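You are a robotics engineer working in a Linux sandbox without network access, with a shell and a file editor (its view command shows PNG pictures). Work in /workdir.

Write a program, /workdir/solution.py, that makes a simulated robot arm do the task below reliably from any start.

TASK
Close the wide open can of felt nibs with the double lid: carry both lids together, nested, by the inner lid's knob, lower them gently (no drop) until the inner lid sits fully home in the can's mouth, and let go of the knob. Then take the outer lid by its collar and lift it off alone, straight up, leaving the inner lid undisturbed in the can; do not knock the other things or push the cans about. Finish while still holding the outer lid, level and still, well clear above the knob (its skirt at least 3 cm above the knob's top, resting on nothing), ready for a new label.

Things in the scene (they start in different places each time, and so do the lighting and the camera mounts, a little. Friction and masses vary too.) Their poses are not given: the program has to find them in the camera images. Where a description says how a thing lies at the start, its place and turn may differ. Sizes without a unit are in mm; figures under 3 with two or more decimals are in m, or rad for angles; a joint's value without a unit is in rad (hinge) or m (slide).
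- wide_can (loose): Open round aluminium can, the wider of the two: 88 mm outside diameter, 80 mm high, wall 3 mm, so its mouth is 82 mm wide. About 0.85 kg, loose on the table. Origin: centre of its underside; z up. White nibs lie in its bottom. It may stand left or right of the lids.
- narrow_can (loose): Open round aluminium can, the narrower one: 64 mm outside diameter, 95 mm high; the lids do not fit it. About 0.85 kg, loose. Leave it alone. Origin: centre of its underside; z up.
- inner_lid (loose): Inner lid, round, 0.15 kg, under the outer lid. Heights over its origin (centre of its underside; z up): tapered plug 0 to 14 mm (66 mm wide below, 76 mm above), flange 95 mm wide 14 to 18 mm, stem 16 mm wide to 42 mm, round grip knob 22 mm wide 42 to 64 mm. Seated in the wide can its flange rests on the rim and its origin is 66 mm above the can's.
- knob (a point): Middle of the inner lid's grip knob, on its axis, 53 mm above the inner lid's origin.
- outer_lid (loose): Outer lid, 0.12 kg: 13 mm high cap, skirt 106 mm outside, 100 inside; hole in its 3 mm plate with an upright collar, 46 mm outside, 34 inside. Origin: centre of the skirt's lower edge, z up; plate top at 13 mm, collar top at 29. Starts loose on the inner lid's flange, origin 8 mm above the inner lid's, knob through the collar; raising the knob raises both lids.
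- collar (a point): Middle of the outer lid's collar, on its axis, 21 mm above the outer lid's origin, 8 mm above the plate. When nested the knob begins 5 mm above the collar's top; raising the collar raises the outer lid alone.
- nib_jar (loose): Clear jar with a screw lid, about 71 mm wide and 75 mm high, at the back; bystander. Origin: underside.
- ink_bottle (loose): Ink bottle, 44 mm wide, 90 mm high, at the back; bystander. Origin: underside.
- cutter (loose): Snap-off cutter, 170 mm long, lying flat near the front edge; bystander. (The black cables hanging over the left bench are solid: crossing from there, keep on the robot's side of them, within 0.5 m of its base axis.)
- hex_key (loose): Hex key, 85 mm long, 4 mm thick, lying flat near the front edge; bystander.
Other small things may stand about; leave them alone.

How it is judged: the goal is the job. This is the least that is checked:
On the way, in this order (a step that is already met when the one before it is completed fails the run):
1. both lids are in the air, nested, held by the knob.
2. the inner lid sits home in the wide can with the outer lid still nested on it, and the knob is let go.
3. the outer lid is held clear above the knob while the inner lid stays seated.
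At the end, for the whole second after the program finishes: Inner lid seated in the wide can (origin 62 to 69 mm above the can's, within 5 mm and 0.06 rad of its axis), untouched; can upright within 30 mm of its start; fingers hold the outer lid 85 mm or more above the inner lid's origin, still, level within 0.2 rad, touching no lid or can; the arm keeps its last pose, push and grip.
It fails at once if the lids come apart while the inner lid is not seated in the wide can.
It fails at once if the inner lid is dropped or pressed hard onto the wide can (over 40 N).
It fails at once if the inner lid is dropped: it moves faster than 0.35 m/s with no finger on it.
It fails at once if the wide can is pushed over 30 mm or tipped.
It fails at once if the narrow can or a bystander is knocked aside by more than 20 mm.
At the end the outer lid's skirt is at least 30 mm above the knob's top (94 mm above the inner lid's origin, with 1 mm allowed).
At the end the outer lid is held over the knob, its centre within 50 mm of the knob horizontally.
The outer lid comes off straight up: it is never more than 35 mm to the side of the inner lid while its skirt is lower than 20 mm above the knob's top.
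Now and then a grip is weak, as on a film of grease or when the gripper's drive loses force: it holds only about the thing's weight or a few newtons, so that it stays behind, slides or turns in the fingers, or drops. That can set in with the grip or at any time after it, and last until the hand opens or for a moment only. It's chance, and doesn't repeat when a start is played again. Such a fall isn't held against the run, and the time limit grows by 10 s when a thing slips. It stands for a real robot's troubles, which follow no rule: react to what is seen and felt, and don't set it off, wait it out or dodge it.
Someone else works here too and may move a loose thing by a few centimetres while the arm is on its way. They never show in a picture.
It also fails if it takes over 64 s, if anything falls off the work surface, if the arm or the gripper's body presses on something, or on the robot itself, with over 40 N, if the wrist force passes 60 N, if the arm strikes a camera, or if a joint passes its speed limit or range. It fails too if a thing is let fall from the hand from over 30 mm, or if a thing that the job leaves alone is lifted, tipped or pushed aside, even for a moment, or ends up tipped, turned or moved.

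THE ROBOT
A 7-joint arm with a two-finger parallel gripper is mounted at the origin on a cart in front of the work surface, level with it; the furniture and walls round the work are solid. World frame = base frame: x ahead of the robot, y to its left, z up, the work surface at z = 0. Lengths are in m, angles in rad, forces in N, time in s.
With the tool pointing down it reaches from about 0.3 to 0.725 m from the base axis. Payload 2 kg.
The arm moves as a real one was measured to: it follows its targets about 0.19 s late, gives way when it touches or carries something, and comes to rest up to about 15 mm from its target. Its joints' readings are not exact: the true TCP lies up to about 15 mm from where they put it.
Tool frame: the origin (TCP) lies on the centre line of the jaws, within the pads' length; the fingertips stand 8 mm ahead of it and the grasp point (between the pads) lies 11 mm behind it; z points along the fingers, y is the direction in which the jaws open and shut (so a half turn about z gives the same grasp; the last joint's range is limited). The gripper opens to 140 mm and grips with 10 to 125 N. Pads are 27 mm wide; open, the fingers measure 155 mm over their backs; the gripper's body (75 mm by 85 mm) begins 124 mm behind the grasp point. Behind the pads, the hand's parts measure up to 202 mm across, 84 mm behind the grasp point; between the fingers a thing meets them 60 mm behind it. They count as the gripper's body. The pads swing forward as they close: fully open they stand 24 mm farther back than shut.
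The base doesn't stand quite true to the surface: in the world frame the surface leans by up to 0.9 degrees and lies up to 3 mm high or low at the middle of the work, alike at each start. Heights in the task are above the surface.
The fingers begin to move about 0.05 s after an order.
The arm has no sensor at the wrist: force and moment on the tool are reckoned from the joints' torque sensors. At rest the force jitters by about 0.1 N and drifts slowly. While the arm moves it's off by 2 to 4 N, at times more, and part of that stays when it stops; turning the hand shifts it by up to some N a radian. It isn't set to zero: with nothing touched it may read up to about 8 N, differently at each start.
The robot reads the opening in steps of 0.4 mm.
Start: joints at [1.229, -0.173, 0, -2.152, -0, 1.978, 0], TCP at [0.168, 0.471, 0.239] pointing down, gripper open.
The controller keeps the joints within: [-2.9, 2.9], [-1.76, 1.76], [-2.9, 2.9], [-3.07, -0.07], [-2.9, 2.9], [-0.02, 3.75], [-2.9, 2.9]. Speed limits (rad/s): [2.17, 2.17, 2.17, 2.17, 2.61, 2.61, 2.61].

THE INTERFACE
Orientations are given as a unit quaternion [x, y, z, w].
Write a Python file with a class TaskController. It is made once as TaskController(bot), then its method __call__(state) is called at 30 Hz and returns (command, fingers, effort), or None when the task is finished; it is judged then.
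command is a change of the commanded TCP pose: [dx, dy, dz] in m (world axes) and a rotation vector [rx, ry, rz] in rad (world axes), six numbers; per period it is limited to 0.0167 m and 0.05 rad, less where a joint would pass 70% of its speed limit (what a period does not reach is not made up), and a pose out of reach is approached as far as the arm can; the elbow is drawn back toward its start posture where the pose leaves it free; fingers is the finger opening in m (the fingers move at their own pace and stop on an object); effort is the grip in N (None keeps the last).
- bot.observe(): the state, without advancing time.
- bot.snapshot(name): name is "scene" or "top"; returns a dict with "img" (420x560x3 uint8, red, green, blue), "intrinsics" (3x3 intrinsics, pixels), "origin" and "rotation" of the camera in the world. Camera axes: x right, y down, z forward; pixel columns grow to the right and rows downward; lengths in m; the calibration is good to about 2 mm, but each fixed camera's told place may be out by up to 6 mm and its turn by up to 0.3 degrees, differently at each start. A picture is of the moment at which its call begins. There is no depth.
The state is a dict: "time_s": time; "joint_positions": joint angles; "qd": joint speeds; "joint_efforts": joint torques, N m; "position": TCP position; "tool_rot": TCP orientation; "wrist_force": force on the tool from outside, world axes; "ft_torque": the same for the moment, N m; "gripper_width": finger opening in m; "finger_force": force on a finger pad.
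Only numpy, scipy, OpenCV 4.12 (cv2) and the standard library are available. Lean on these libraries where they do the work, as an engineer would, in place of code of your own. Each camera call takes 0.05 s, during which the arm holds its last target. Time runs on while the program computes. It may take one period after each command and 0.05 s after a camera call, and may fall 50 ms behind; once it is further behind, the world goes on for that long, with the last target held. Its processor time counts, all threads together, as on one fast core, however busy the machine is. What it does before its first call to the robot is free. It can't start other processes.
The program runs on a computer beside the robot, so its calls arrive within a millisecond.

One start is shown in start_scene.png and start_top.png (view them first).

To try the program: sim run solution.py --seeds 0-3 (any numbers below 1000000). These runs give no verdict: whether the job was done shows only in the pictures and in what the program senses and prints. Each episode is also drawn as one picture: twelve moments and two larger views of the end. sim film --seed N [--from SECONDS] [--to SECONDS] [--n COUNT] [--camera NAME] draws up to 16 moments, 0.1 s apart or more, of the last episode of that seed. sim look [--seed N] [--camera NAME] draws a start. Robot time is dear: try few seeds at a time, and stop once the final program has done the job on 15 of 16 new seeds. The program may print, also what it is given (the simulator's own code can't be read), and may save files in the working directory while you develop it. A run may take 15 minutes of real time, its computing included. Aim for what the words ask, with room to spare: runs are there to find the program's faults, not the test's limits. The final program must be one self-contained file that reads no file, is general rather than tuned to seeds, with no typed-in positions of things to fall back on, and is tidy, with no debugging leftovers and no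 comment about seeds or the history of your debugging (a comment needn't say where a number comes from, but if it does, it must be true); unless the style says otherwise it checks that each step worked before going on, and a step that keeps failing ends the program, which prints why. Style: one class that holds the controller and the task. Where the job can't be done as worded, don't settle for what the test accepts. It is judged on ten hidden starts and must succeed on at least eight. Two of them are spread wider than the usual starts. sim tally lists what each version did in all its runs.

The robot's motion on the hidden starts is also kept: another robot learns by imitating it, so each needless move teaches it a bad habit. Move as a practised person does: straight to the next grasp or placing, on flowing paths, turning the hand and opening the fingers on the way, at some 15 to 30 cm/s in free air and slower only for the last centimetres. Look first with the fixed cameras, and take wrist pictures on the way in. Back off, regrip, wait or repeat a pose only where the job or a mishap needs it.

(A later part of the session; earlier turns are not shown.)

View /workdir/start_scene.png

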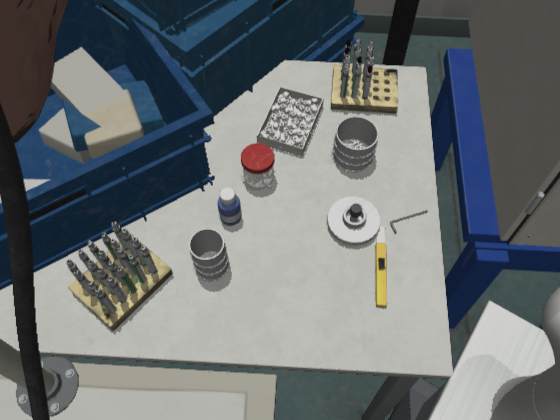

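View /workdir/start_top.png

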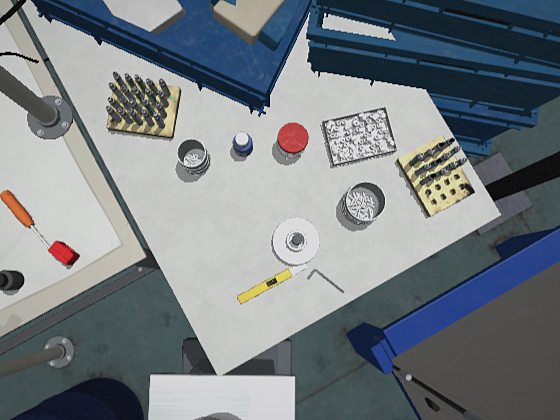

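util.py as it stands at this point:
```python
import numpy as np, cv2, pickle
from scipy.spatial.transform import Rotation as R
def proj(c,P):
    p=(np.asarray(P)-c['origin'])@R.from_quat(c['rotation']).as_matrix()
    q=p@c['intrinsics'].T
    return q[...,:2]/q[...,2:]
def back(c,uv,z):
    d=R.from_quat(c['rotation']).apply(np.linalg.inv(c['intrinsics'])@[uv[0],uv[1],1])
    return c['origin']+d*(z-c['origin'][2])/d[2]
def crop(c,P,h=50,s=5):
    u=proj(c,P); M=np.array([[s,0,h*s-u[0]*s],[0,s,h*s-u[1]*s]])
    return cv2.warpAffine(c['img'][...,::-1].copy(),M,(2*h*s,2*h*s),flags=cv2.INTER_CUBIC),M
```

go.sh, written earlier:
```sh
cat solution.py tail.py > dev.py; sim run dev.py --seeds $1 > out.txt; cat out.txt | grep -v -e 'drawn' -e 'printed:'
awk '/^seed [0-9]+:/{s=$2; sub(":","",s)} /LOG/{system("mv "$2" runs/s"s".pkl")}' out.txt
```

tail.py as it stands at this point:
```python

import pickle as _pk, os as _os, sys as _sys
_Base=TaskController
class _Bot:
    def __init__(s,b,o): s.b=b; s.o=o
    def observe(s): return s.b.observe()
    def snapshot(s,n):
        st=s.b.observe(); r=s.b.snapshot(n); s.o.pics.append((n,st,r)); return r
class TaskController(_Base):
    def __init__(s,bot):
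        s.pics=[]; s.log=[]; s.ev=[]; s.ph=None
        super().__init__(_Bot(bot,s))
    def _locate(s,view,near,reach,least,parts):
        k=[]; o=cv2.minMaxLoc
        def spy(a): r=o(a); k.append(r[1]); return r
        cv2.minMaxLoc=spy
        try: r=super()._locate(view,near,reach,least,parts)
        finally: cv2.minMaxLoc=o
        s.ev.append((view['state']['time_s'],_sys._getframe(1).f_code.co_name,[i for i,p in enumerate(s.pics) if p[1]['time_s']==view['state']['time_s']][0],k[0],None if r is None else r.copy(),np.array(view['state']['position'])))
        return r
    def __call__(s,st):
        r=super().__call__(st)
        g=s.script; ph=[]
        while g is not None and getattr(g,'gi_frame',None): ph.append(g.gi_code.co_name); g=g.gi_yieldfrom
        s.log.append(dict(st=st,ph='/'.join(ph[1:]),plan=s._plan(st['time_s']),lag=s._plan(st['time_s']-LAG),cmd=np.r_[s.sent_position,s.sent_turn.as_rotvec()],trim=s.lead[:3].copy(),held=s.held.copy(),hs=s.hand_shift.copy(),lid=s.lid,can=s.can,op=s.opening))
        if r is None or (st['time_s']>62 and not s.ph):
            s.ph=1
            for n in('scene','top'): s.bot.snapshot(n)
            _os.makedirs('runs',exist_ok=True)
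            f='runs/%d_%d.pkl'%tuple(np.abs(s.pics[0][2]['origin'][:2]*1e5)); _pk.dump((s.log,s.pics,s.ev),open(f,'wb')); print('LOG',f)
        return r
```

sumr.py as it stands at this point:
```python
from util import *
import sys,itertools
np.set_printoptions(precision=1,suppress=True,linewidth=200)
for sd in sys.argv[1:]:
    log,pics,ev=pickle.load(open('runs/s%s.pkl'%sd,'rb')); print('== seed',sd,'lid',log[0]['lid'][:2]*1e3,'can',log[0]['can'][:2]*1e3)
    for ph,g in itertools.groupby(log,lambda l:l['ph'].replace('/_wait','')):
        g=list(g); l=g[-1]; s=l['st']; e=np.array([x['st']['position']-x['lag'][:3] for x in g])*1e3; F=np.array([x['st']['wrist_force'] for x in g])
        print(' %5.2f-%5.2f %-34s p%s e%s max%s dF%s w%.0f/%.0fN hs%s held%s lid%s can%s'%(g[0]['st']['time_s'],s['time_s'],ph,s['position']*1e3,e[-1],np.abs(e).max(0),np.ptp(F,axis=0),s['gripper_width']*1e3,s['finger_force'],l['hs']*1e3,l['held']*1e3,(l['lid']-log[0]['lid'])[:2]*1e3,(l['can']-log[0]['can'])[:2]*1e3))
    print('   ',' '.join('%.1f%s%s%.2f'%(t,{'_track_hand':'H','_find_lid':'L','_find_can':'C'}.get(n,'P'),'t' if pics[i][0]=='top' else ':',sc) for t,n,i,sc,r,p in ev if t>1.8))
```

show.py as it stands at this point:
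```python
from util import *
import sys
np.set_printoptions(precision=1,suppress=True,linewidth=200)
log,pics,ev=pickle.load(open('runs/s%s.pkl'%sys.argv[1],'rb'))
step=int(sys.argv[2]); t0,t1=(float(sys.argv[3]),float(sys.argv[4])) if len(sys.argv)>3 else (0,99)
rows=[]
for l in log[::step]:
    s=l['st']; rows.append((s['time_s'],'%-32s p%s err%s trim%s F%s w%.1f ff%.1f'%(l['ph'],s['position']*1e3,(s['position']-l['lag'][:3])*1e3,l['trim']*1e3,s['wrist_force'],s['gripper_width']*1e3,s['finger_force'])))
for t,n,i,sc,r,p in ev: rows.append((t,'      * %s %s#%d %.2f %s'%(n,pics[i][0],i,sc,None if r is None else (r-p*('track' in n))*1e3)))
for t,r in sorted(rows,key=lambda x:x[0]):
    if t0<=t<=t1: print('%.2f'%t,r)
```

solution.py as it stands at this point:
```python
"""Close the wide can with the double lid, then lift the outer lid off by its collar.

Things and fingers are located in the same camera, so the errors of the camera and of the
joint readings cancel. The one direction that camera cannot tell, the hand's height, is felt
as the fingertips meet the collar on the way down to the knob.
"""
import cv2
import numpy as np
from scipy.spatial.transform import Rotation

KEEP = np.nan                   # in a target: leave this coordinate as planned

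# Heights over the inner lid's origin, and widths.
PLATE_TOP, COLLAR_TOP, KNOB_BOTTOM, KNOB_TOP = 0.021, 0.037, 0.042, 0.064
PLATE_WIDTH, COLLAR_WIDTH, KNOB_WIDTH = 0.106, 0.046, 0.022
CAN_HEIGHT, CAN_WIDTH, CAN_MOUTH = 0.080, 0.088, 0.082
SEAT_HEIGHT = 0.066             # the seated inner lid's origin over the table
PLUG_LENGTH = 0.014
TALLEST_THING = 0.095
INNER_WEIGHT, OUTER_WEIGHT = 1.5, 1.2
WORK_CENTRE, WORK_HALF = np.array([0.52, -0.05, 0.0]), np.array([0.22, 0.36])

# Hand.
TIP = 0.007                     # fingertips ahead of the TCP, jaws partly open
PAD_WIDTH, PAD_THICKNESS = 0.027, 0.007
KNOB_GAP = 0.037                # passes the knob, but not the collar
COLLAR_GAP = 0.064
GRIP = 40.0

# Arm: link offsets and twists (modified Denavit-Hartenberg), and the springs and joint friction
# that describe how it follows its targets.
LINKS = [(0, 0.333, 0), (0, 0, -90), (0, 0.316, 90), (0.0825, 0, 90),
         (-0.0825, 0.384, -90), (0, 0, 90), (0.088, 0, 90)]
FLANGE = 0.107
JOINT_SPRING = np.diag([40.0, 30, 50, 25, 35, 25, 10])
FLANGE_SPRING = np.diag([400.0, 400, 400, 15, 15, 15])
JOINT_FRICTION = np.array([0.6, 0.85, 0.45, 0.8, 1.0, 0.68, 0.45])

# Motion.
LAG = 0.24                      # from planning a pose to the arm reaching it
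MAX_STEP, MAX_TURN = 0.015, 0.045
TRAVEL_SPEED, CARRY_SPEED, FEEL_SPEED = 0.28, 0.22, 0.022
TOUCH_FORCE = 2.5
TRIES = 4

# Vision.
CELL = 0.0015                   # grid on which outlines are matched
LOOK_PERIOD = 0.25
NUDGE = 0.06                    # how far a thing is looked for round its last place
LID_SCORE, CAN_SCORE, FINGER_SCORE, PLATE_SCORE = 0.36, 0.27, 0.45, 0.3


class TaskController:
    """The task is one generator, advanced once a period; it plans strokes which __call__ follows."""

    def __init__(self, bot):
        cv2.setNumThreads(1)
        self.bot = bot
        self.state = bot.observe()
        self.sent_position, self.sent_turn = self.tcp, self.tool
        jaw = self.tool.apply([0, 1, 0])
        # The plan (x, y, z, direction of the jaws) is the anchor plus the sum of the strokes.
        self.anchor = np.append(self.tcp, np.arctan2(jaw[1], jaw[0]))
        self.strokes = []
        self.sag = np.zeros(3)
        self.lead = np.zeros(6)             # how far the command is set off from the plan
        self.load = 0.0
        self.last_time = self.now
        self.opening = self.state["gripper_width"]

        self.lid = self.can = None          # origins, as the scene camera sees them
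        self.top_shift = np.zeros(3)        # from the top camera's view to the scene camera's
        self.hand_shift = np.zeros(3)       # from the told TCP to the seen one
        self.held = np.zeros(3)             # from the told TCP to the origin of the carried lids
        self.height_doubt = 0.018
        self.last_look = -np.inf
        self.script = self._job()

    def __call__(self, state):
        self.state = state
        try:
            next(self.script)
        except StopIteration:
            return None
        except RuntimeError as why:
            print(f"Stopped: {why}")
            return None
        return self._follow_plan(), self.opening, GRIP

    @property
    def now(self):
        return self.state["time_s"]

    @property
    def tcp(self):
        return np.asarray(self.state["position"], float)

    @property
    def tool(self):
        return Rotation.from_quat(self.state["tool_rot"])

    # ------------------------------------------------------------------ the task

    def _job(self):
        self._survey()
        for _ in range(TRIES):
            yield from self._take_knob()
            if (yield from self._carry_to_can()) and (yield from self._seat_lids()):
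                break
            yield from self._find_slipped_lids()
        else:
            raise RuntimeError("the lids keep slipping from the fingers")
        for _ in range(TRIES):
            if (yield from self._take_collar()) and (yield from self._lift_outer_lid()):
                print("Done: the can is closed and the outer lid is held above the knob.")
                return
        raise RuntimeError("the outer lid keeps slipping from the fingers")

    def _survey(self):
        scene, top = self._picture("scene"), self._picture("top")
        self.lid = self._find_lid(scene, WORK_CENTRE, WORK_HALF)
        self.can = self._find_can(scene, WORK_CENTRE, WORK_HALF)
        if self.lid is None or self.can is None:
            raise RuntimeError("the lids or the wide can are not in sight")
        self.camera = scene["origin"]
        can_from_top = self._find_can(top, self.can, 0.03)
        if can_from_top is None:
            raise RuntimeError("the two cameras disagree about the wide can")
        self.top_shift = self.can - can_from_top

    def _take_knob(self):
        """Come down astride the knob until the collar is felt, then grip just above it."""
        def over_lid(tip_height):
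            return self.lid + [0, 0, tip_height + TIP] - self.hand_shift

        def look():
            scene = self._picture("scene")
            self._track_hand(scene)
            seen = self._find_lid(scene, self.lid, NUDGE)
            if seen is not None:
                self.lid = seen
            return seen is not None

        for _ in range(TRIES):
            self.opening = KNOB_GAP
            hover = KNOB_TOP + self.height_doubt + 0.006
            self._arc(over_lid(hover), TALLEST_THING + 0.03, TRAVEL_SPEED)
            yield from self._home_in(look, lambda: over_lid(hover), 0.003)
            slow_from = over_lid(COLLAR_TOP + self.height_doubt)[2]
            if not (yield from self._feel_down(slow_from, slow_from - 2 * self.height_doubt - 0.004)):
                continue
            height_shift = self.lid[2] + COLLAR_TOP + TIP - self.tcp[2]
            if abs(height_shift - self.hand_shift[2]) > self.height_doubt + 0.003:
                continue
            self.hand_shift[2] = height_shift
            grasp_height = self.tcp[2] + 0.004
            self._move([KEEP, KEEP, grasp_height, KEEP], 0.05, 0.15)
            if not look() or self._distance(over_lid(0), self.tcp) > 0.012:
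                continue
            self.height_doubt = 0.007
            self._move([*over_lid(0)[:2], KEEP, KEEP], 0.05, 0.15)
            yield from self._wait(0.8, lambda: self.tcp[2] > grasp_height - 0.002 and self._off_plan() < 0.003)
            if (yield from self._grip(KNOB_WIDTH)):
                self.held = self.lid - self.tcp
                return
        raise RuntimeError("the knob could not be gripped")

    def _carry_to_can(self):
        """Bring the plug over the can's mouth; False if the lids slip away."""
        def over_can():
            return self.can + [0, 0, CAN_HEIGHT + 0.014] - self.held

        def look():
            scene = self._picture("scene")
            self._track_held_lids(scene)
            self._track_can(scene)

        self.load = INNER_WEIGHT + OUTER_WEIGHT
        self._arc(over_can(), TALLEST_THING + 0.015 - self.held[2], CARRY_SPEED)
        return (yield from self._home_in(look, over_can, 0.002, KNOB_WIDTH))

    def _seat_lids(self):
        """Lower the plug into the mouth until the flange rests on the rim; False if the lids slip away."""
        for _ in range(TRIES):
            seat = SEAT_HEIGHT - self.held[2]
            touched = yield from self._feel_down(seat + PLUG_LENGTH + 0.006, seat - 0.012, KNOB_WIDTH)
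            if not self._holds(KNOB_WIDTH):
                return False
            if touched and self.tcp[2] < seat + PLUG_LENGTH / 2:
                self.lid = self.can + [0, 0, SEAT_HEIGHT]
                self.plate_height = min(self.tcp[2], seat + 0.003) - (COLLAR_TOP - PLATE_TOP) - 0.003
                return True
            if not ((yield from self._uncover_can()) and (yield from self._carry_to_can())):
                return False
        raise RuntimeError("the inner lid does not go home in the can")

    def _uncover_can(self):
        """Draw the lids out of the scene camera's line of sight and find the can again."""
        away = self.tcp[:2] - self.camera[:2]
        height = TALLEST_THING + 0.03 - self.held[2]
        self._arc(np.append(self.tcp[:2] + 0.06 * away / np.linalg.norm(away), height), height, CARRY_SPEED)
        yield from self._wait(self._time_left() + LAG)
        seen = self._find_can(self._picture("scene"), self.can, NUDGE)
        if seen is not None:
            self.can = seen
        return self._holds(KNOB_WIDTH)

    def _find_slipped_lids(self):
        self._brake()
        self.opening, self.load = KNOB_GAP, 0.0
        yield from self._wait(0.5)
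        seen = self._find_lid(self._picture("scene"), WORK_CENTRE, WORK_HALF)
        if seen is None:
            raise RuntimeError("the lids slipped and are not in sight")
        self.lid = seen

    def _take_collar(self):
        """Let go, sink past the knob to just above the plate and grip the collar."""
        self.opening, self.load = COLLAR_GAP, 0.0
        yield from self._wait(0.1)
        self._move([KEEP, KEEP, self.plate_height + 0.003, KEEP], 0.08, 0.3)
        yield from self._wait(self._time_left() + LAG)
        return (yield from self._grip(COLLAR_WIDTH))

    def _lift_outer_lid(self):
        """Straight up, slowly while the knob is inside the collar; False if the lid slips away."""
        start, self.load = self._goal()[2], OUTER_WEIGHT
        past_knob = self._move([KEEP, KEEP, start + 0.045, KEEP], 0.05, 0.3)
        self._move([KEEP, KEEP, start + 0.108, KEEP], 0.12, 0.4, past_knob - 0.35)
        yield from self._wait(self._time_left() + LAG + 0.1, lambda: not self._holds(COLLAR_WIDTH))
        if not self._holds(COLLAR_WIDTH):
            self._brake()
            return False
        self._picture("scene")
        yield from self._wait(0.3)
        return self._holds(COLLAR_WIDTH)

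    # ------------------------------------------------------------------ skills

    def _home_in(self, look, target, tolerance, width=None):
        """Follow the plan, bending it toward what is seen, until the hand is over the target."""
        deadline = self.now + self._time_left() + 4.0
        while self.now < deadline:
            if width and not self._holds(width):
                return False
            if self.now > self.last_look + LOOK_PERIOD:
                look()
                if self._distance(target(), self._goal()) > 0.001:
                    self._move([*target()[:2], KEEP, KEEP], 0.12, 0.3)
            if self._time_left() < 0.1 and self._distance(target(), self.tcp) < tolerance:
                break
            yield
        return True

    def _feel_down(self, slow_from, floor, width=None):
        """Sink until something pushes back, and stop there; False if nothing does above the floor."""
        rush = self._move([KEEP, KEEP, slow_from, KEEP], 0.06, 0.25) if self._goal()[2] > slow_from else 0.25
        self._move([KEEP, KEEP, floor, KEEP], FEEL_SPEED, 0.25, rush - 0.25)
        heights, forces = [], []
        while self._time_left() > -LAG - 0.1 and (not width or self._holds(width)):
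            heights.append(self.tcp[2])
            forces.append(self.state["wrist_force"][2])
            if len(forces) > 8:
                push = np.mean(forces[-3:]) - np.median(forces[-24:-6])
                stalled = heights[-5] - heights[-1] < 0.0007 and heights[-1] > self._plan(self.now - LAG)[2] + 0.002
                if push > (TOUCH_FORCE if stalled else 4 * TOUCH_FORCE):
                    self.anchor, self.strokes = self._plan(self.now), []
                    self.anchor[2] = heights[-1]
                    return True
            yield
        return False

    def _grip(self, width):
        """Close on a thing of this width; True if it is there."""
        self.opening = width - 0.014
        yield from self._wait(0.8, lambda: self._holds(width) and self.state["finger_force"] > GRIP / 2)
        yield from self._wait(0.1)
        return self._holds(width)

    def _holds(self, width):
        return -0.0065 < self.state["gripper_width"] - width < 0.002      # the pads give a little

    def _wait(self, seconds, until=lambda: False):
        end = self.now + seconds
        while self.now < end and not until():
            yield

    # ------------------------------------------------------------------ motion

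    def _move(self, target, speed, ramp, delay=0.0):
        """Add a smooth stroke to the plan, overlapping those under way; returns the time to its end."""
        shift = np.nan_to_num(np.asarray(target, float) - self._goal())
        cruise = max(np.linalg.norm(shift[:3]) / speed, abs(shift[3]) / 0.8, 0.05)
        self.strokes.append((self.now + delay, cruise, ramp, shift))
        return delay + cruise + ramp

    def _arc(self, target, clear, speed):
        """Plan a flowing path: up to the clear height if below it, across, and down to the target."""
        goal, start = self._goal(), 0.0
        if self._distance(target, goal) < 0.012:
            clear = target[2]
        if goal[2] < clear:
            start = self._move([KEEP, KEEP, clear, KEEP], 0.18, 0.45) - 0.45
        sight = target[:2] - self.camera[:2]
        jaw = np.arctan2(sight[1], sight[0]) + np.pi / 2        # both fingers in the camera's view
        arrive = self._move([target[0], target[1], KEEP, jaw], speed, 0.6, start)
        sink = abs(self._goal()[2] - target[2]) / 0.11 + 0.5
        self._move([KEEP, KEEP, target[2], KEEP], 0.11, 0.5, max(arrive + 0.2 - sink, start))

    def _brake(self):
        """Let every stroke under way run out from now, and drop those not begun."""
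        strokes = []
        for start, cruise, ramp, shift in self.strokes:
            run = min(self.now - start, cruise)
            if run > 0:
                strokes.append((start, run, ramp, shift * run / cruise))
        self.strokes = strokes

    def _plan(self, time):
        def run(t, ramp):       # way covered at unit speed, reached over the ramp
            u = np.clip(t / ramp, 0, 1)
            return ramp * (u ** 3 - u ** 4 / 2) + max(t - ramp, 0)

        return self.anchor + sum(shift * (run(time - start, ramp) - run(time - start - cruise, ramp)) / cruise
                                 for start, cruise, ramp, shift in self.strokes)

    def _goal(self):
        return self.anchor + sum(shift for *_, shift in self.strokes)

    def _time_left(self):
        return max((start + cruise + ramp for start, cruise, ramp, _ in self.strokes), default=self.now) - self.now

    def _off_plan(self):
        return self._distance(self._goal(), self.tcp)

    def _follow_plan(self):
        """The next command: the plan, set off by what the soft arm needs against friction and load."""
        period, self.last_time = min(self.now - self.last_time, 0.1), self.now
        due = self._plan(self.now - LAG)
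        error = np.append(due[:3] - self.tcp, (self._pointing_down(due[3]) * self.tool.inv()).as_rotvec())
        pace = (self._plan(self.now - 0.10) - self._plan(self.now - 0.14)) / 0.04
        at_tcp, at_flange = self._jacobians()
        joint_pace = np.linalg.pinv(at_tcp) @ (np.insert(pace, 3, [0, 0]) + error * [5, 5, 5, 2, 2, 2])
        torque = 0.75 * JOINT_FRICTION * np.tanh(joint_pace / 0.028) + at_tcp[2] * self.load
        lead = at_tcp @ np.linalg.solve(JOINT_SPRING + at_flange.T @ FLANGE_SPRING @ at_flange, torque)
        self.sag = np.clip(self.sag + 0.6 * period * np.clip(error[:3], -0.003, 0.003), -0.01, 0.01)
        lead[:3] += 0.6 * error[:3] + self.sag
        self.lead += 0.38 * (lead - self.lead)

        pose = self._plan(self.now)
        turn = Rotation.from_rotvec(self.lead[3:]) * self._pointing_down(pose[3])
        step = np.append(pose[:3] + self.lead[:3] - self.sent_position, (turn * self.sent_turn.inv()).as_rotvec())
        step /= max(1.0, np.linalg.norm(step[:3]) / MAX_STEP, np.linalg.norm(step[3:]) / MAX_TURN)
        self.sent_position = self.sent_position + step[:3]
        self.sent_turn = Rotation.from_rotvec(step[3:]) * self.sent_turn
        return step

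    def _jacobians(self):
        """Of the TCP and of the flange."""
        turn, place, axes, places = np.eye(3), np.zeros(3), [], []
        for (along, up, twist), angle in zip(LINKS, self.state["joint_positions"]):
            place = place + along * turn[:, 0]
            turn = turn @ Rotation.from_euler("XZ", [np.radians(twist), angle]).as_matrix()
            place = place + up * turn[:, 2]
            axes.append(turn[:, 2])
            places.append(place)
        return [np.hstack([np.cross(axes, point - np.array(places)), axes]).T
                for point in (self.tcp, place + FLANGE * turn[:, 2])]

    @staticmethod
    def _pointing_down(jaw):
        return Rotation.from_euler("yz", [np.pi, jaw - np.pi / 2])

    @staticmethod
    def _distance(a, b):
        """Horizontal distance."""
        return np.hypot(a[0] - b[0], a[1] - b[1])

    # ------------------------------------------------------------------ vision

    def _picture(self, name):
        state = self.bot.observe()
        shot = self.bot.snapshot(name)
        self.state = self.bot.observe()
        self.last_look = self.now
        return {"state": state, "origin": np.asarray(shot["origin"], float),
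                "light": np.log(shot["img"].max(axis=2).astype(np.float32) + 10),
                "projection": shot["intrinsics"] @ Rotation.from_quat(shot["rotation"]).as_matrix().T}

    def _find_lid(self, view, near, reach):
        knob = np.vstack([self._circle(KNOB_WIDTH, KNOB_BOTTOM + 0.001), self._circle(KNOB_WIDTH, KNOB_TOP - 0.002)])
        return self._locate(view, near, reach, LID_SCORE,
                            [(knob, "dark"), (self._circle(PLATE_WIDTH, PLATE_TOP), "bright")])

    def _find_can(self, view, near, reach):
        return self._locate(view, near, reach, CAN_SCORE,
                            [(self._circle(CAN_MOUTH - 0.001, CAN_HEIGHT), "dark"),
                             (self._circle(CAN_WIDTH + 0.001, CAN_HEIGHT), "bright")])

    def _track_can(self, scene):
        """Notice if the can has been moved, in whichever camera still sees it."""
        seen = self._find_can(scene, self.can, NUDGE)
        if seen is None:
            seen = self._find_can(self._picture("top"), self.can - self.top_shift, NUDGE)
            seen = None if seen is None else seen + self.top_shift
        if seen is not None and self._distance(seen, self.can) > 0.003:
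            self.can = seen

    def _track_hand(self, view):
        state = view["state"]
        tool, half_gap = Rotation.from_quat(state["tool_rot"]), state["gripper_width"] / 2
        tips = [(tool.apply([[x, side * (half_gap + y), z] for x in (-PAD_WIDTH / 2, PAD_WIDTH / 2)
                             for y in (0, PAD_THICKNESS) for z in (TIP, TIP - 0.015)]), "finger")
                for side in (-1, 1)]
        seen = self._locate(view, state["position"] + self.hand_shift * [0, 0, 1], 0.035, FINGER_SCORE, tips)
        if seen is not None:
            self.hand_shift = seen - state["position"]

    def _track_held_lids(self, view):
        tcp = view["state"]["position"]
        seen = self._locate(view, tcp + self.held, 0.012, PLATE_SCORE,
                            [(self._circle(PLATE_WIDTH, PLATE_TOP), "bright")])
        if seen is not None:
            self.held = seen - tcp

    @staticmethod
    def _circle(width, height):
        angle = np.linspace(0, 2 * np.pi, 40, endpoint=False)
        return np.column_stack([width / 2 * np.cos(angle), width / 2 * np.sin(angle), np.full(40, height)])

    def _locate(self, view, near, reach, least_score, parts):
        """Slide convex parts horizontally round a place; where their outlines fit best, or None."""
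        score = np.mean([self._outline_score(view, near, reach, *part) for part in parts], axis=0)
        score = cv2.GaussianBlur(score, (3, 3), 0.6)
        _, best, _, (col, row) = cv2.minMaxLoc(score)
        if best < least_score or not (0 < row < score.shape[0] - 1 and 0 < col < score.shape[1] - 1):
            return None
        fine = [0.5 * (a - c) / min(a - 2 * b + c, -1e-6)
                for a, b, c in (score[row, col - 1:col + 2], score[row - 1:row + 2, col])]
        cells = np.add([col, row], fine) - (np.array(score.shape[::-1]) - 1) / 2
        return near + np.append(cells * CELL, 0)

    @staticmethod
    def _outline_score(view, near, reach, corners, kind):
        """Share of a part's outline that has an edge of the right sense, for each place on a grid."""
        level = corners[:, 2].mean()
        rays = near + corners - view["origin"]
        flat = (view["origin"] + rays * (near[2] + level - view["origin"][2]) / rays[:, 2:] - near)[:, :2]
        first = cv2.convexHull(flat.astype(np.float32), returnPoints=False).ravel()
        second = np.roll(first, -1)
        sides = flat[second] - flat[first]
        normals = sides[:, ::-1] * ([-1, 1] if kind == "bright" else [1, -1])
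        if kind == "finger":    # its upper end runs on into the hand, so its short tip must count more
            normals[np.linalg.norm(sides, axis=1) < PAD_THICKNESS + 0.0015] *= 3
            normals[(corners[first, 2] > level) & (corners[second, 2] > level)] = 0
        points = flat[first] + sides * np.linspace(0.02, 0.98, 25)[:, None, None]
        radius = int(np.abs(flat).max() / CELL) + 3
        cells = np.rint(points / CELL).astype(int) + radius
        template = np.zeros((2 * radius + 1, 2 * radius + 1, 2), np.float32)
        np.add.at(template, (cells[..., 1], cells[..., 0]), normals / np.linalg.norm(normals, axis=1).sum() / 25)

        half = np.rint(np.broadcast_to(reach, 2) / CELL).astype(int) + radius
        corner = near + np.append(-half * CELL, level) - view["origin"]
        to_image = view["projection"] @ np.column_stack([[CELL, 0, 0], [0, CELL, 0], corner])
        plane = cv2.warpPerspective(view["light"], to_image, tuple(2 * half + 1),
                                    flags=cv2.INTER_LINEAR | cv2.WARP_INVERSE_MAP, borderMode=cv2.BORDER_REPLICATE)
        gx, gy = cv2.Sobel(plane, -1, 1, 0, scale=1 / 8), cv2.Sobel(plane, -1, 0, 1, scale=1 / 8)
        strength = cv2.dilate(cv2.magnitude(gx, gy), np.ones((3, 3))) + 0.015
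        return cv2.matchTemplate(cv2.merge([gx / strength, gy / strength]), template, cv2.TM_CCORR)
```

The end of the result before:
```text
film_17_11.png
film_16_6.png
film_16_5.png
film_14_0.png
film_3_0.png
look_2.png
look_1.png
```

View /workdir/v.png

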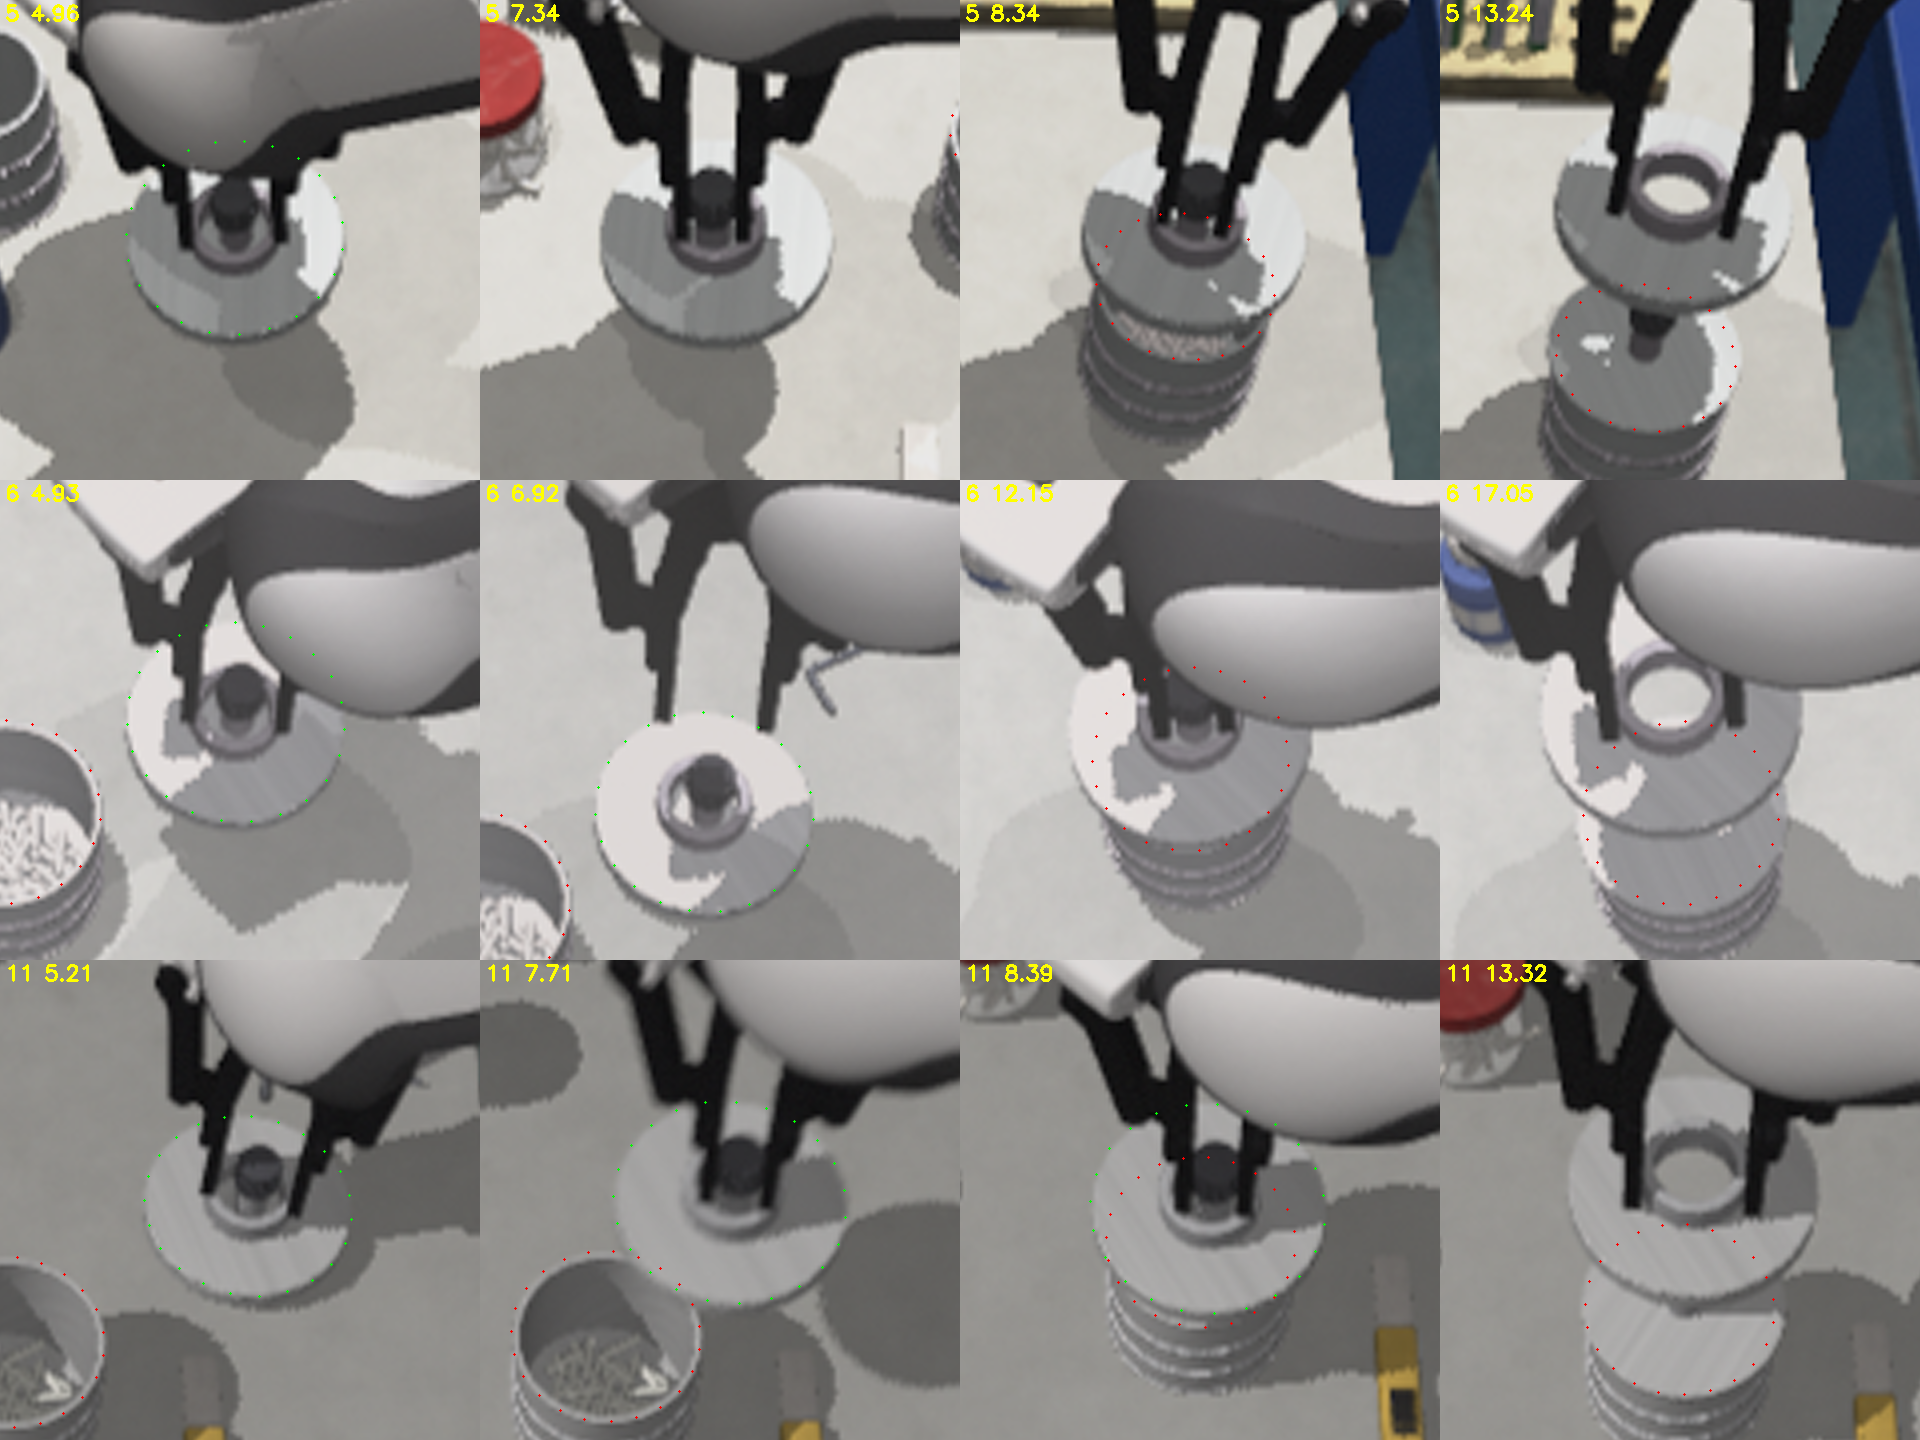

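```bash
cd /workdir; cp solution.py v2.py; python3 - <<'E'
s=open('solution.py').read()
def rep(a,b):
    global s
    assert s.count(a)==1,(s.count(a),a)
    s=s.replace(a,b)
def sect(a,b,new):
    global s
    i=s.index(a); j=s.index(b,i); s=s[:i]+new+s[j:]
sect('        self.lid = self.can = None','        self.script =','''        self.camera = None                  # where the scene camera is
        self.lid = self.can = None          # origins, as the scene camera sees them
        self.top_shift = np.zeros(3)        # from the top camera's view to the scene camera's
        self.hand_shift = np.zeros(3)       # from the told TCP to the seen one
        self.height_felt = False            # whether the shift's vertical part is known
        self.in_hand = np.zeros(3)          # from the seen TCP to the origin of the carried lids
        self.pick = None                    # the told TCP when the lids were gripped
        self.last_look = -np.inf
''')
rep('        self.strokes = []\n','        self.strokes = []\n        self.clear_at = self.now            # when the plan is high enough to move sideways\n')
sect('    def _job(self):','    # ------------------------------------------------------------------ motion','''    def _job(self):
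        self._survey()
        for _ in range(TRIES):
            yield from self._take_knob()
            if (yield from self._close_can()):
                break
            yield from self._start_over()
        else:
            raise RuntimeError("the lids keep slipping, or do not go home in the can")
        for _ in range(TRIES):
            if (yield from self._take_collar()) and (yield from self._lift_outer_lid()):
                print("Done: the can is closed and the outer lid is held above the knob.")
                return
            yield from self._return_outer_lid()
        raise RuntimeError("the outer lid keeps slipping from the fingers")

    def _survey(self):
        scene, top = self._picture("scene"), self._picture("top")
        self.camera = scene["origin"]
        self.lid = self._find_lid(scene, WORK_CENTRE, WORK_HALF)
        self.can = self._find_can(scene, WORK_CENTRE, WORK_HALF)
        if self.lid is None or self.can is None:
            raise RuntimeError("the lids or the wide can are not in sight")
        can_from_top = self._find_can(top, self.can, 0.03)
        if can_from_top is not None:
            self.top_shift = self.can - can_from_top

    def _over_lid(self, tip_height):
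        """The told TCP that puts the fingertips on the inner lid's axis, this high over its origin."""
        return self.lid + [0, 0, tip_height + TIP] - self.hand_shift

    def _over_can(self, height):
        """The told TCP that puts the carried lids' origin on the can's axis, this high over the table."""
        return self.can + [0, 0, height] - self.in_hand - self.hand_shift

    def _take_knob(self):
        for _ in range(TRIES):
            yield from self._open(KNOB_GAP)
            astride = self._distance(self._over_lid(0), self.tcp) < 0.005 and self.tcp[2] < self._over_lid(KNOB_TOP)[2]
            if not astride and not (yield from self._feel_for_collar()):
                continue
            grasp = self._over_lid(COLLAR_TOP + 0.004)
            self._move([*grasp, KEEP], 0.06, 0.15)
            yield from self._wait(1.0, lambda: abs(self.tcp[2] - grasp[2]) < 0.003
                                  and self._distance(grasp, self.tcp) < 0.003)
            if (yield from self._grip(KNOB_WIDTH)):
                self.pick = self.tcp
                self.in_hand = self.lid - self.tcp - self.hand_shift
                jaw = self.tool.apply([0, 1, 0])
                self.in_hand -= jaw * (jaw @ self.in_hand)      # closing has centred the knob
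                return
        raise RuntimeError("the knob could not be gripped")

    def _feel_for_collar(self):
        """Come down astride the knob until the fingertips meet the collar; False if they miss it."""
        def look():
            if self._distance(self.tcp, self.lid) < 0.25:
                scene = self._picture("scene")
                self._track_hand(scene)
                self._track_lid(scene)

        doubt = 0.008 if self.height_felt and self.lid[2] < PLUG_LENGTH else HEIGHT_DOUBT
        hover = KNOB_TOP + doubt + 0.006
        self._arc(self._over_lid(hover), self._over_lid(hover)[2] + 0.03, TRAVEL_SPEED)
        yield from self._home_in(look, lambda: self._over_lid(hover), 0.004)
        collar = self._over_lid(COLLAR_TOP)[2]
        touched = yield from self._feel_down(collar + doubt, collar - doubt - 0.004)
        excess = self.tcp[2] - collar
        if not touched or abs(excess) > doubt + 0.003:
            look()
            return False
        if self.height_felt:
            self.lid = self._along_sight(self.lid, excess)
        else:
            self.hand_shift = self._along_sight(self.tcp + self.hand_shift, -excess) - self.tcp
        self._move([KEEP, KEEP, self.tcp[2] + 0.004, KEEP], 0.06, 0.15)
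        look()
        if self._distance(self._over_lid(0), self.tcp) > 0.014:
            return False
        self.height_felt = True
        return True

    def _close_can(self):
        """Carry the lids to the can and seat them; False if they need a new grip."""
        def sound():    # a weak grip is not taken on the way, but once on the way it is best to go on
            return self._holds(KNOB_WIDTH) and (self._firm() or self._distance(self.tcp, self.pick) > 0.015)

        def look():
            scene = self._picture("scene")
            self._track_hand(scene)
            self._track_can(scene)

        self.load = INNER_WEIGHT + OUTER_WEIGHT
        hover, clear = CAN_HEIGHT + 0.014, self._over_can(TALLEST_THING + 0.015)[2]
        for _ in range(TRIES):
            self._arc(self._over_can(hover), clear, CARRY_SPEED)
            if not (yield from self._home_in(look, lambda: self._over_can(hover), 0.003, sound)):
                return False
            if (yield from self._seat_lids()):
                return True
            # The lids hide the can: draw them back to see whether it still stands where it did.
            aimed_at = self.can
            if self._holds(KNOB_WIDTH):
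                self._arc(np.append(self.pick[:2], clear), clear, CARRY_SPEED)
                yield from self._wait(self._time_left() + LAG, lambda: not self._holds(KNOB_WIDTH))
                look()
            if not self._holds(KNOB_WIDTH) or self._distance(self.can, aimed_at) < 0.004:
                break
        return False

    def _seat_lids(self):
        """Lower the plug into the mouth; True if the flange comes to rest on the rim."""
        seat = self._over_can(SEAT_HEIGHT)[2]
        if not (yield from self._feel_down(seat + PLUG_LENGTH + 0.005, seat - 0.010, KNOB_WIDTH, seat + 0.005)):
            return False
        seated, excess = self.can + [0, 0, SEAT_HEIGHT], self.tcp[2] - seat
        if excess > 0.008:      # either the plug stands on the rim, or the knob has slid down the pads
            plate = self._find_plate(self._picture("scene"), seated)
            if plate is None or self._distance(plate, seated) > 0.004:
                return False
        self.lid = seated
        self.hand_shift = seated - self.in_hand - self.tcp + [0, 0, max(excess - 0.003, 0)]
        return True

    def _start_over(self):
        """Put the lids back if they are still in the fingers, and see where they lie."""
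        self._brake()
        if self._holds(KNOB_WIDTH):
            self._move([*self.pick[:2], KEEP, KEEP], 0.06, 0.25)
            yield from self._feel_down(self.pick[2] + 0.015, self.pick[2] - 0.005, KNOB_WIDTH)
        put_back = self._holds(KNOB_WIDTH)
        self._brake()
        yield from self._open(KNOB_GAP)
        if put_back:
            self._track_lid(self._picture("scene"))
            return
        yield from self._wait(0.3)
        for _ in range(2):
            scene = self._picture("scene")
            self._track_can(scene)
            seen = self._find_lid(scene, WORK_CENTRE, WORK_HALF)
            if seen is not None:
                on_can = self._along_sight(seen, SEAT_HEIGHT)
                self.lid = on_can if self._distance(on_can, self.can) < CAN_MOUTH / 2 else seen
                return
            self._move([KEEP, KEEP, self._goal()[2] + 0.12, KEEP], 0.18, 0.45)
            yield from self._wait(self._time_left() + LAG)
        raise RuntimeError("the lids slipped and do not lie upright and nested anywhere in sight")

    def _take_collar(self):
        """Let go, sink past the knob to just above the plate and grip the collar."""
        yield from self._open(COLLAR_GAP, 0.06)
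        self._move([*self._over_lid(PLATE_TOP + 0.004), KEEP], 0.10, 0.3)
        resting = self.state["wrist_force"][2]
        yield from self._wait(self._time_left() + LAG - 0.1, lambda: self.state["wrist_force"][2] > resting + 12)
        if self._time_left() > 0:
            self._stop_here()
            raise RuntimeError("the fingers met something on the way down to the collar")
        return (yield from self._grip(COLLAR_WIDTH))

    def _lift_outer_lid(self):
        """Straight up, slowly while the knob is inside the collar; False if the lid slips."""
        start, self.load = self._goal()[2], OUTER_WEIGHT
        past_knob = self._move([KEEP, KEEP, start + 0.040, KEEP], 0.06, 0.3)
        self._move([KEEP, KEEP, start + 0.108, KEEP], 0.14, 0.4, past_knob - 0.35)
        before = self._plate_in_hand(start)
        yield from self._wait(self._time_left() + LAG + 0.1, lambda: not self._grips(COLLAR_WIDTH))
        if not self._grips(COLLAR_WIDTH):
            return False
        after = self._plate_in_hand(start)
        if before is not None and after is not None and self._distance(before, after) > 0.004:
            return False
        yield from self._wait(0.1)
        return self._grips(COLLAR_WIDTH)

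    def _return_outer_lid(self):
        """Lower the outer lid back if it is still in the fingers, and check that it is nested again."""
        self._brake()
        if self._holds(COLLAR_WIDTH):
            rest = self._over_lid(PLATE_TOP + 0.004)[2]
            yield from self._feel_down(rest + 0.012, rest - 0.002, COLLAR_WIDTH)
            self._brake()
        yield from self._open(COLLAR_GAP)
        yield from self._wait(0.2)

    # ------------------------------------------------------------------ skills

    def _home_in(self, look, target, tolerance, sound=lambda: True):
        """Follow the plan, bending it toward what is seen, until the hand is over the target."""
        while self._time_left() > -2.0:
            if not sound():
                return False
            if self.now > max(self.last_look + LOOK_PERIOD, self.clear_at):
                look()
                if self._distance(target(), self._goal()) > 0.001:
                    self._move([*target()[:2], KEEP, KEEP], 0.12, 0.3)
            if self._time_left() < 0.15 and self._distance(target(), self.tcp) < tolerance:
                break
            yield
        return True

    def _feel_down(self, slow_from, floor, width=None, firm_above=np.inf):
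        """Sink until something pushes back, and stop there; False if nothing does, or the load is lost."""
        rush = self._move([KEEP, KEEP, slow_from, KEEP], 0.07, 0.25) if self._goal()[2] > slow_from else 0.25
        self._move([KEEP, KEEP, floor, KEEP], FEEL_SPEED, 0.25, rush - 0.25)
        heights, forces = [], []
        while self._time_left() > -LAG - 0.1 and (width is None or self._holds(width)):
            heights.append(self.tcp[2])
            forces.append(self.state["wrist_force"][2])
            if len(forces) > 8:
                push = np.mean(forces[-3:]) - np.median(forces[-30:-6])
                stalled = heights[-5] - heights[-1] < 0.0007 and heights[-1] > self._plan(self.now - LAG)[2] + 0.002
                if push > (TOUCH_FORCE if stalled and heights[-1] < firm_above else 3 * TOUCH_FORCE):
                    self._stop_here()
                    return True
            yield
        return False

    def _open(self, gap, patience=0.4):
        self.opening, self.load = gap, 0.0
        yield from self._wait(patience, lambda: self.state["gripper_width"] > gap - 0.002)

    def _grip(self, width):
        """Close on a thing of this width; True if it is there and firmly held."""
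        self.opening = width - 0.014        # a collar that slips out must not leave the fingers on the knob
        yield from self._wait(0.5, lambda: self._grips(width))
        yield from self._wait(0.06)
        return self._grips(width)

    def _holds(self, width):
        return -0.0065 < self.state["gripper_width"] - width < 0.002      # the pads give a little

    def _firm(self):
        return self.state["finger_force"] > GRIP / 2

    def _grips(self, width):
        return self._holds(width) and self._firm()

    def _wait(self, seconds, until=lambda: False):
        end = self.now + seconds
        while self.now < end and not until():
            yield

''')
rep('''            start = self._move([KEEP, KEEP, clear, KEEP], 0.18, 0.45) - 0.45
''','''            start = self._move([KEEP, KEEP, clear, KEEP], 0.18, 0.45) - 0.45
            self.clear_at = self.now + start + 0.15
''')
rep('''    def _plan(self, time):''','''    def _stop_here(self):
        """End the plan at the height the hand has reached."""
        self.anchor, self.strokes = self._goal(), []
        self.anchor[2] = self.tcp[2]

    def _plan(self, time):''')
rep('''    def _off_plan(self):
        return self._distance(self._goal(), self.tcp)

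''','')
rep('''    def _track_can(self, scene):''','''    def _find_plate(self, view, near):
        return self._locate(view, near, 0.012, PLATE_SCORE, [(self._circle(PLATE_WIDTH, PLATE_TOP), "bright")])

    def _track_lid(self, scene):
        seen = self._find_lid(scene, self.lid, NUDGE)
        if seen is not None:
            self.lid = seen

    def _track_can(self, scene):''')
sect('    def _track_hand','    @staticmethod\n    def _circle','''    def _find_hand(self, view):
        state = view["state"]
        tool = Rotation.from_quat(state["tool_rot"])
        half_gap = (state["gripper_width"] + PAD_GIVE * state["finger_force"]) / 2
        tips = [(tool.apply([[x, side * (half_gap + y), z] for x in (-PAD_WIDTH / 2, PAD_WIDTH / 2)
                             for y in (0, PAD_THICKNESS) for z in (TIP, TIP - 0.015)]), "finger")
                for side in (-1, 1)]
        near = state["position"] + self.hand_shift * (1 if self.height_felt else [0, 0, 1])
        return self._locate(view, near, 0.009 if self.height_felt else 0.035, FINGER_SCORE, tips)

    def _track_hand(self, scene):
        seen = self._find_hand(scene)
        if seen is not None:
            self.hand_shift = seen - scene["state"]["position"]

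    def _plate_in_hand(self, grip_height):
        """Where the outer lid, gripped with the TCP at this height, is seen relative to the fingers, or None."""
        scene = self._picture("scene")
        hand = self._find_hand(scene)
        plate = self._find_plate(scene, self.lid + [0, 0, scene["state"]["position"][2] - grip_height])
        return None if hand is None or plate is None else plate - hand

    def _along_sight(self, point, rise):
        """The point that looks the same to the scene camera but lies this much higher."""
        ray = point - self.camera
        return point + ray * rise / ray[2]

''')
rep('KNOB_GAP = 0.037 ','PAD_GIVE = 7e-5                 # m/N by which a grip reads narrower than the thing\nKNOB_GAP = 0.037 ')
rep('TRIES = 4','HEIGHT_DOUBT = 0.018            # how far out the hand\'s height may be until it has been felt\nTRIES = 4')
rep('= 0.36, 0.27, 0.45, 0.3','= 0.36, 0.28, 0.45, 0.2')
rep('CARRY_SPEED, FEEL_SPEED = 0.28, 0.22, 0.022','CARRY_SPEED, FEEL_SPEED = 0.28, 0.22, 0.025')
open('solution.py','w').write(s)
t=open('tail.py').read().replace("held=s.held.copy()","held=s.in_hand.copy()"); open('tail.py','w').write(t)
t=open('sumr.py').read().replace("'_track_hand':'H'","'_find_hand':'H'"); open('sumr.py','w').write(t)
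t=open('show.py').read().replace("'track' in n","'hand' in n"); open('show.py','w').write(t)
E
cat > brief.py <<'E'
from util import *
import sys,itertools
np.set_printoptions(precision=1,suppress=True,linewidth=200)
for sd in sys.argv[1:]:
    log,pics,ev=pickle.load(open('runs/s%s.pkl'%sd,'rb')); o=[]; seat=None
    for ph,g in itertools.groupby(log,lambda l:l['ph'].replace('/_wait','').replace('/_open','')):
        g=list(g); o.append('%s@%.1f'%(''.join(w[0]+w[-1] for w in [x.strip('_') for x in ph.split('/')] if w) if 0 else ph.split('/')[-1].strip('_')[:9],g[0]['st']['time_s']))
        if 'seat' in ph: l=g[-1]; seat=(l['st']['position']+l['hs']+l['held']-l['can']-[0,0,.066])*1e3; Fs=np.ptp([x['st']['wrist_force'] for x in g[:-4] or g],axis=0)
    mv=[]
    for a,b in zip(log,log[1:]):
        for k in('lid','can'):
            d=(b[k]-a[k])[:2]*1e3
            if np.hypot(*d)>3 and not(k=='lid' and b['lid'][2]>.06): mv.append('%s moved %s t=%.1f dist=%.0f'%(k,d,b['st']['time_s'],1e3*np.hypot(*(b['st']['position']-a[k])[:2])))
    weak=[l['st']['time_s'] for a,l in zip(log,log[1:]) if a['st']['finger_force']>25>l['st']['finger_force'] and a['op'] in(0.022-0.014,0.046-0.014) and log[max(log.index(a)-2,0)]['op']==a['op']] if 0 else [round(log[i]['st']['time_s'],2) for i in range(3,len(log)) if log[i-1]['st']['finger_force']>25>log[i]['st']['finger_force'] and all(log[i-k]['op']<.035 for k in(1,2,3))]
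    hs=[l['hs'] for l in log if 'close_can' in l['ph']]
    print('#',sd,'lid',log[0]['lid'][:2]*1e3,'can',log[0]['can'][:2]*1e3,'hs',hs[0]*1e3 if hs else None,'seat',seat,None if seat is None else Fs,mv,'WEAK%s'%weak if weak else ''); print('     ',' '.join(o))
E
bash go.sh 12-19; python3 brief.py $(seq 12 19)
```

```text
seed 12: ran (13.71 s, 0.11 s of it while the program computed)
  peaks (forces smoothed over 0.04 s; joint_speed as a share of its limit): {'wrist_N': 10.03, 'joint_speed': 0.58}
    Done: the can is closed and the outer lid is held above the knob.
    LOG runs/26441_37207.pkl
seed 13: ran (13.31 s, 0.07 s of it while the program computed)
  peaks (forces smoothed over 0.04 s; joint_speed as a share of its limit): {'wrist_N': 10.0, 'joint_speed': 0.54}
    Done: the can is closed and the outer lid is held above the knob.
    LOG runs/25258_37485.pkl
seed 14: ran (13.52 s, 0.07 s of it while the program computed)
  peaks (forces smoothed over 0.04 s; joint_speed as a share of its limit): {'wrist_N': 9.67, 'joint_speed': 0.46}
    Done: the can is closed and the outer lid is held above the knob.
    LOG runs/25373_37239.pkl
seed 15: ran (13.88 s, 0.08 s of it while the program computed)
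  peaks (forces smoothed over 0.04 s; joint_speed as a share of its limit): {'wrist_N': 11.0, 'joint_speed': 0.56}
    Done: the can is closed and the outer lid is held above the knob.
    LOG runs/22955_36993.pkl
seed 16: ran (13.68 s, 0.08 s of it while the program computed)
  peaks (forces smoothed over 0.04 s; joint_speed as a share of its limit): {'wrist_N': 8.33, 'joint_speed': 0.45}
    Done: the can is closed and the outer lid is held above the knob.
    LOG runs/24470_35189.pkl
seed 17: ran (14.55 s, 0.08 s of it while the program computed)
  peaks (forces smoothed over 0.04 s; joint_speed as a share of its limit): {'wrist_N': 7.41, 'joint_speed': 0.4}
    Done: the can is closed and the outer lid is held above the knob.
    LOG runs/25622_36370.pkl
seed 18: ran (13.3 s, 0.08 s of it while the program computed)
  peaks (forces smoothed over 0.04 s; joint_speed as a share of its limit): {'wrist_N': 11.07, 'joint_speed': 0.51}
    Done: the can is closed and the outer lid is held above the knob.
    LOG runs/25483_36963.pkl
seed 19: ran (13.62 s, 0.07 s of it while the program computed)
  peaks (forces smoothed over 0.04 s; joint_speed as a share of its limit): {'wrist_N': 8.02, 'joint_speed': 0.46}
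    Done: the can is closed and the outer lid is held above the knob.
    LOG runs/25258_35214.pkl
8 run
# 12 lid [ 503.6 -227.1] can [ 484.2 -380.8] hs [-0.1  4.2 -5.9] seat [-0.2  0.1  1. ] [5.  3.  4.5] [] 
      home_in@0.0 feel_down@3.7 take_knob@5.2 grip@5.7 home_in@5.9 feel_down@8.0 take_coll@9.4 grip@10.1 lift_oute@10.3 @12.3
# 13 lid [545.9 -68.1] can [ 525.5 -273.5] hs [-4.4  5.2 -4.9] seat [1.4 1.3 1.2] [4.7 4.8 2.5] [] 
      home_in@0.0 feel_down@3.1 take_knob@4.6 grip@5.2 home_in@5.4 feel_down@7.5 take_coll@9.0 grip@9.7 lift_oute@9.9 @11.9
# 14 lid [ 442.2 -159.8] can [ 547.8 -314. ] hs [-1.2 11.6 -4.8] seat [0.7 0.6 1.9] [2.9 2.5 3. ] [] 
      home_in@0.0 feel_down@3.4 take_knob@4.9 grip@5.5 home_in@5.7 feel_down@7.9 take_coll@9.2 grip@9.9 lift_oute@10.1 @12.1
# 15 lid [ 546.1 -105.7] can [569.1  62. ] hs [-6.1  7.  -5.2] seat [ 0.4  0.2 -1.4] [1.3 1.4 2.2] [] 
      home_in@0.0 feel_down@3.4 take_knob@5.0 grip@5.5 home_in@5.7 feel_down@8.1 take_coll@9.6 grip@10.2 lift_oute@10.5 @12.5
# 16 lid [434.5 -76.6] can [ 486.3 -291.3] hs [-2.1 11.3 -4.1] seat [0.  1.  1.7] [3.5 2.4 3.5] [] 
      home_in@0.0 feel_down@3.2 take_knob@4.8 grip@5.3 home_in@5.5 feel_down@8.1 take_coll@9.4 grip@10.1 lift_oute@10.3 @12.3
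# 17 lid [ 396.6 -208.2] can [605.5  83.8] hs [ 3.1  7.5 -4.9] seat [ 0.3  0.  -1.6] [2.5 3.3 4.1] [] 
      home_in@0.0 feel_down@3.6 take_knob@5.1 grip@5.7 home_in@5.8 feel_down@8.8 take_coll@10.2 grip@10.9 lift_oute@11.2 @13.2
# 18 lid [516.4 -72.1] can [ 544.5 -258.2] hs [-3.9  8.2 -4.4] seat [0.7 1.1 1.4] [3.7 3.2 1.8] [] 
      home_in@0.0 feel_down@3.2 take_knob@4.8 grip@5.2 home_in@5.4 feel_down@7.6 take_coll@9.0 grip@9.7 lift_oute@9.9 @11.9
# 19 lid [458.    5.6] can [ 477.  -296.7] hs [-9.4  6.6 -3.6] seat [1.2 0.9 2.3] [3.  3.2 2. ] [] 
      home_in@0.0 feel_down@2.9 take_knob@4.4 grip@4.9 home_in@5.1 feel_down@8.1 take_coll@9.3 grip@10.0 lift_oute@10.2 @12.2
```

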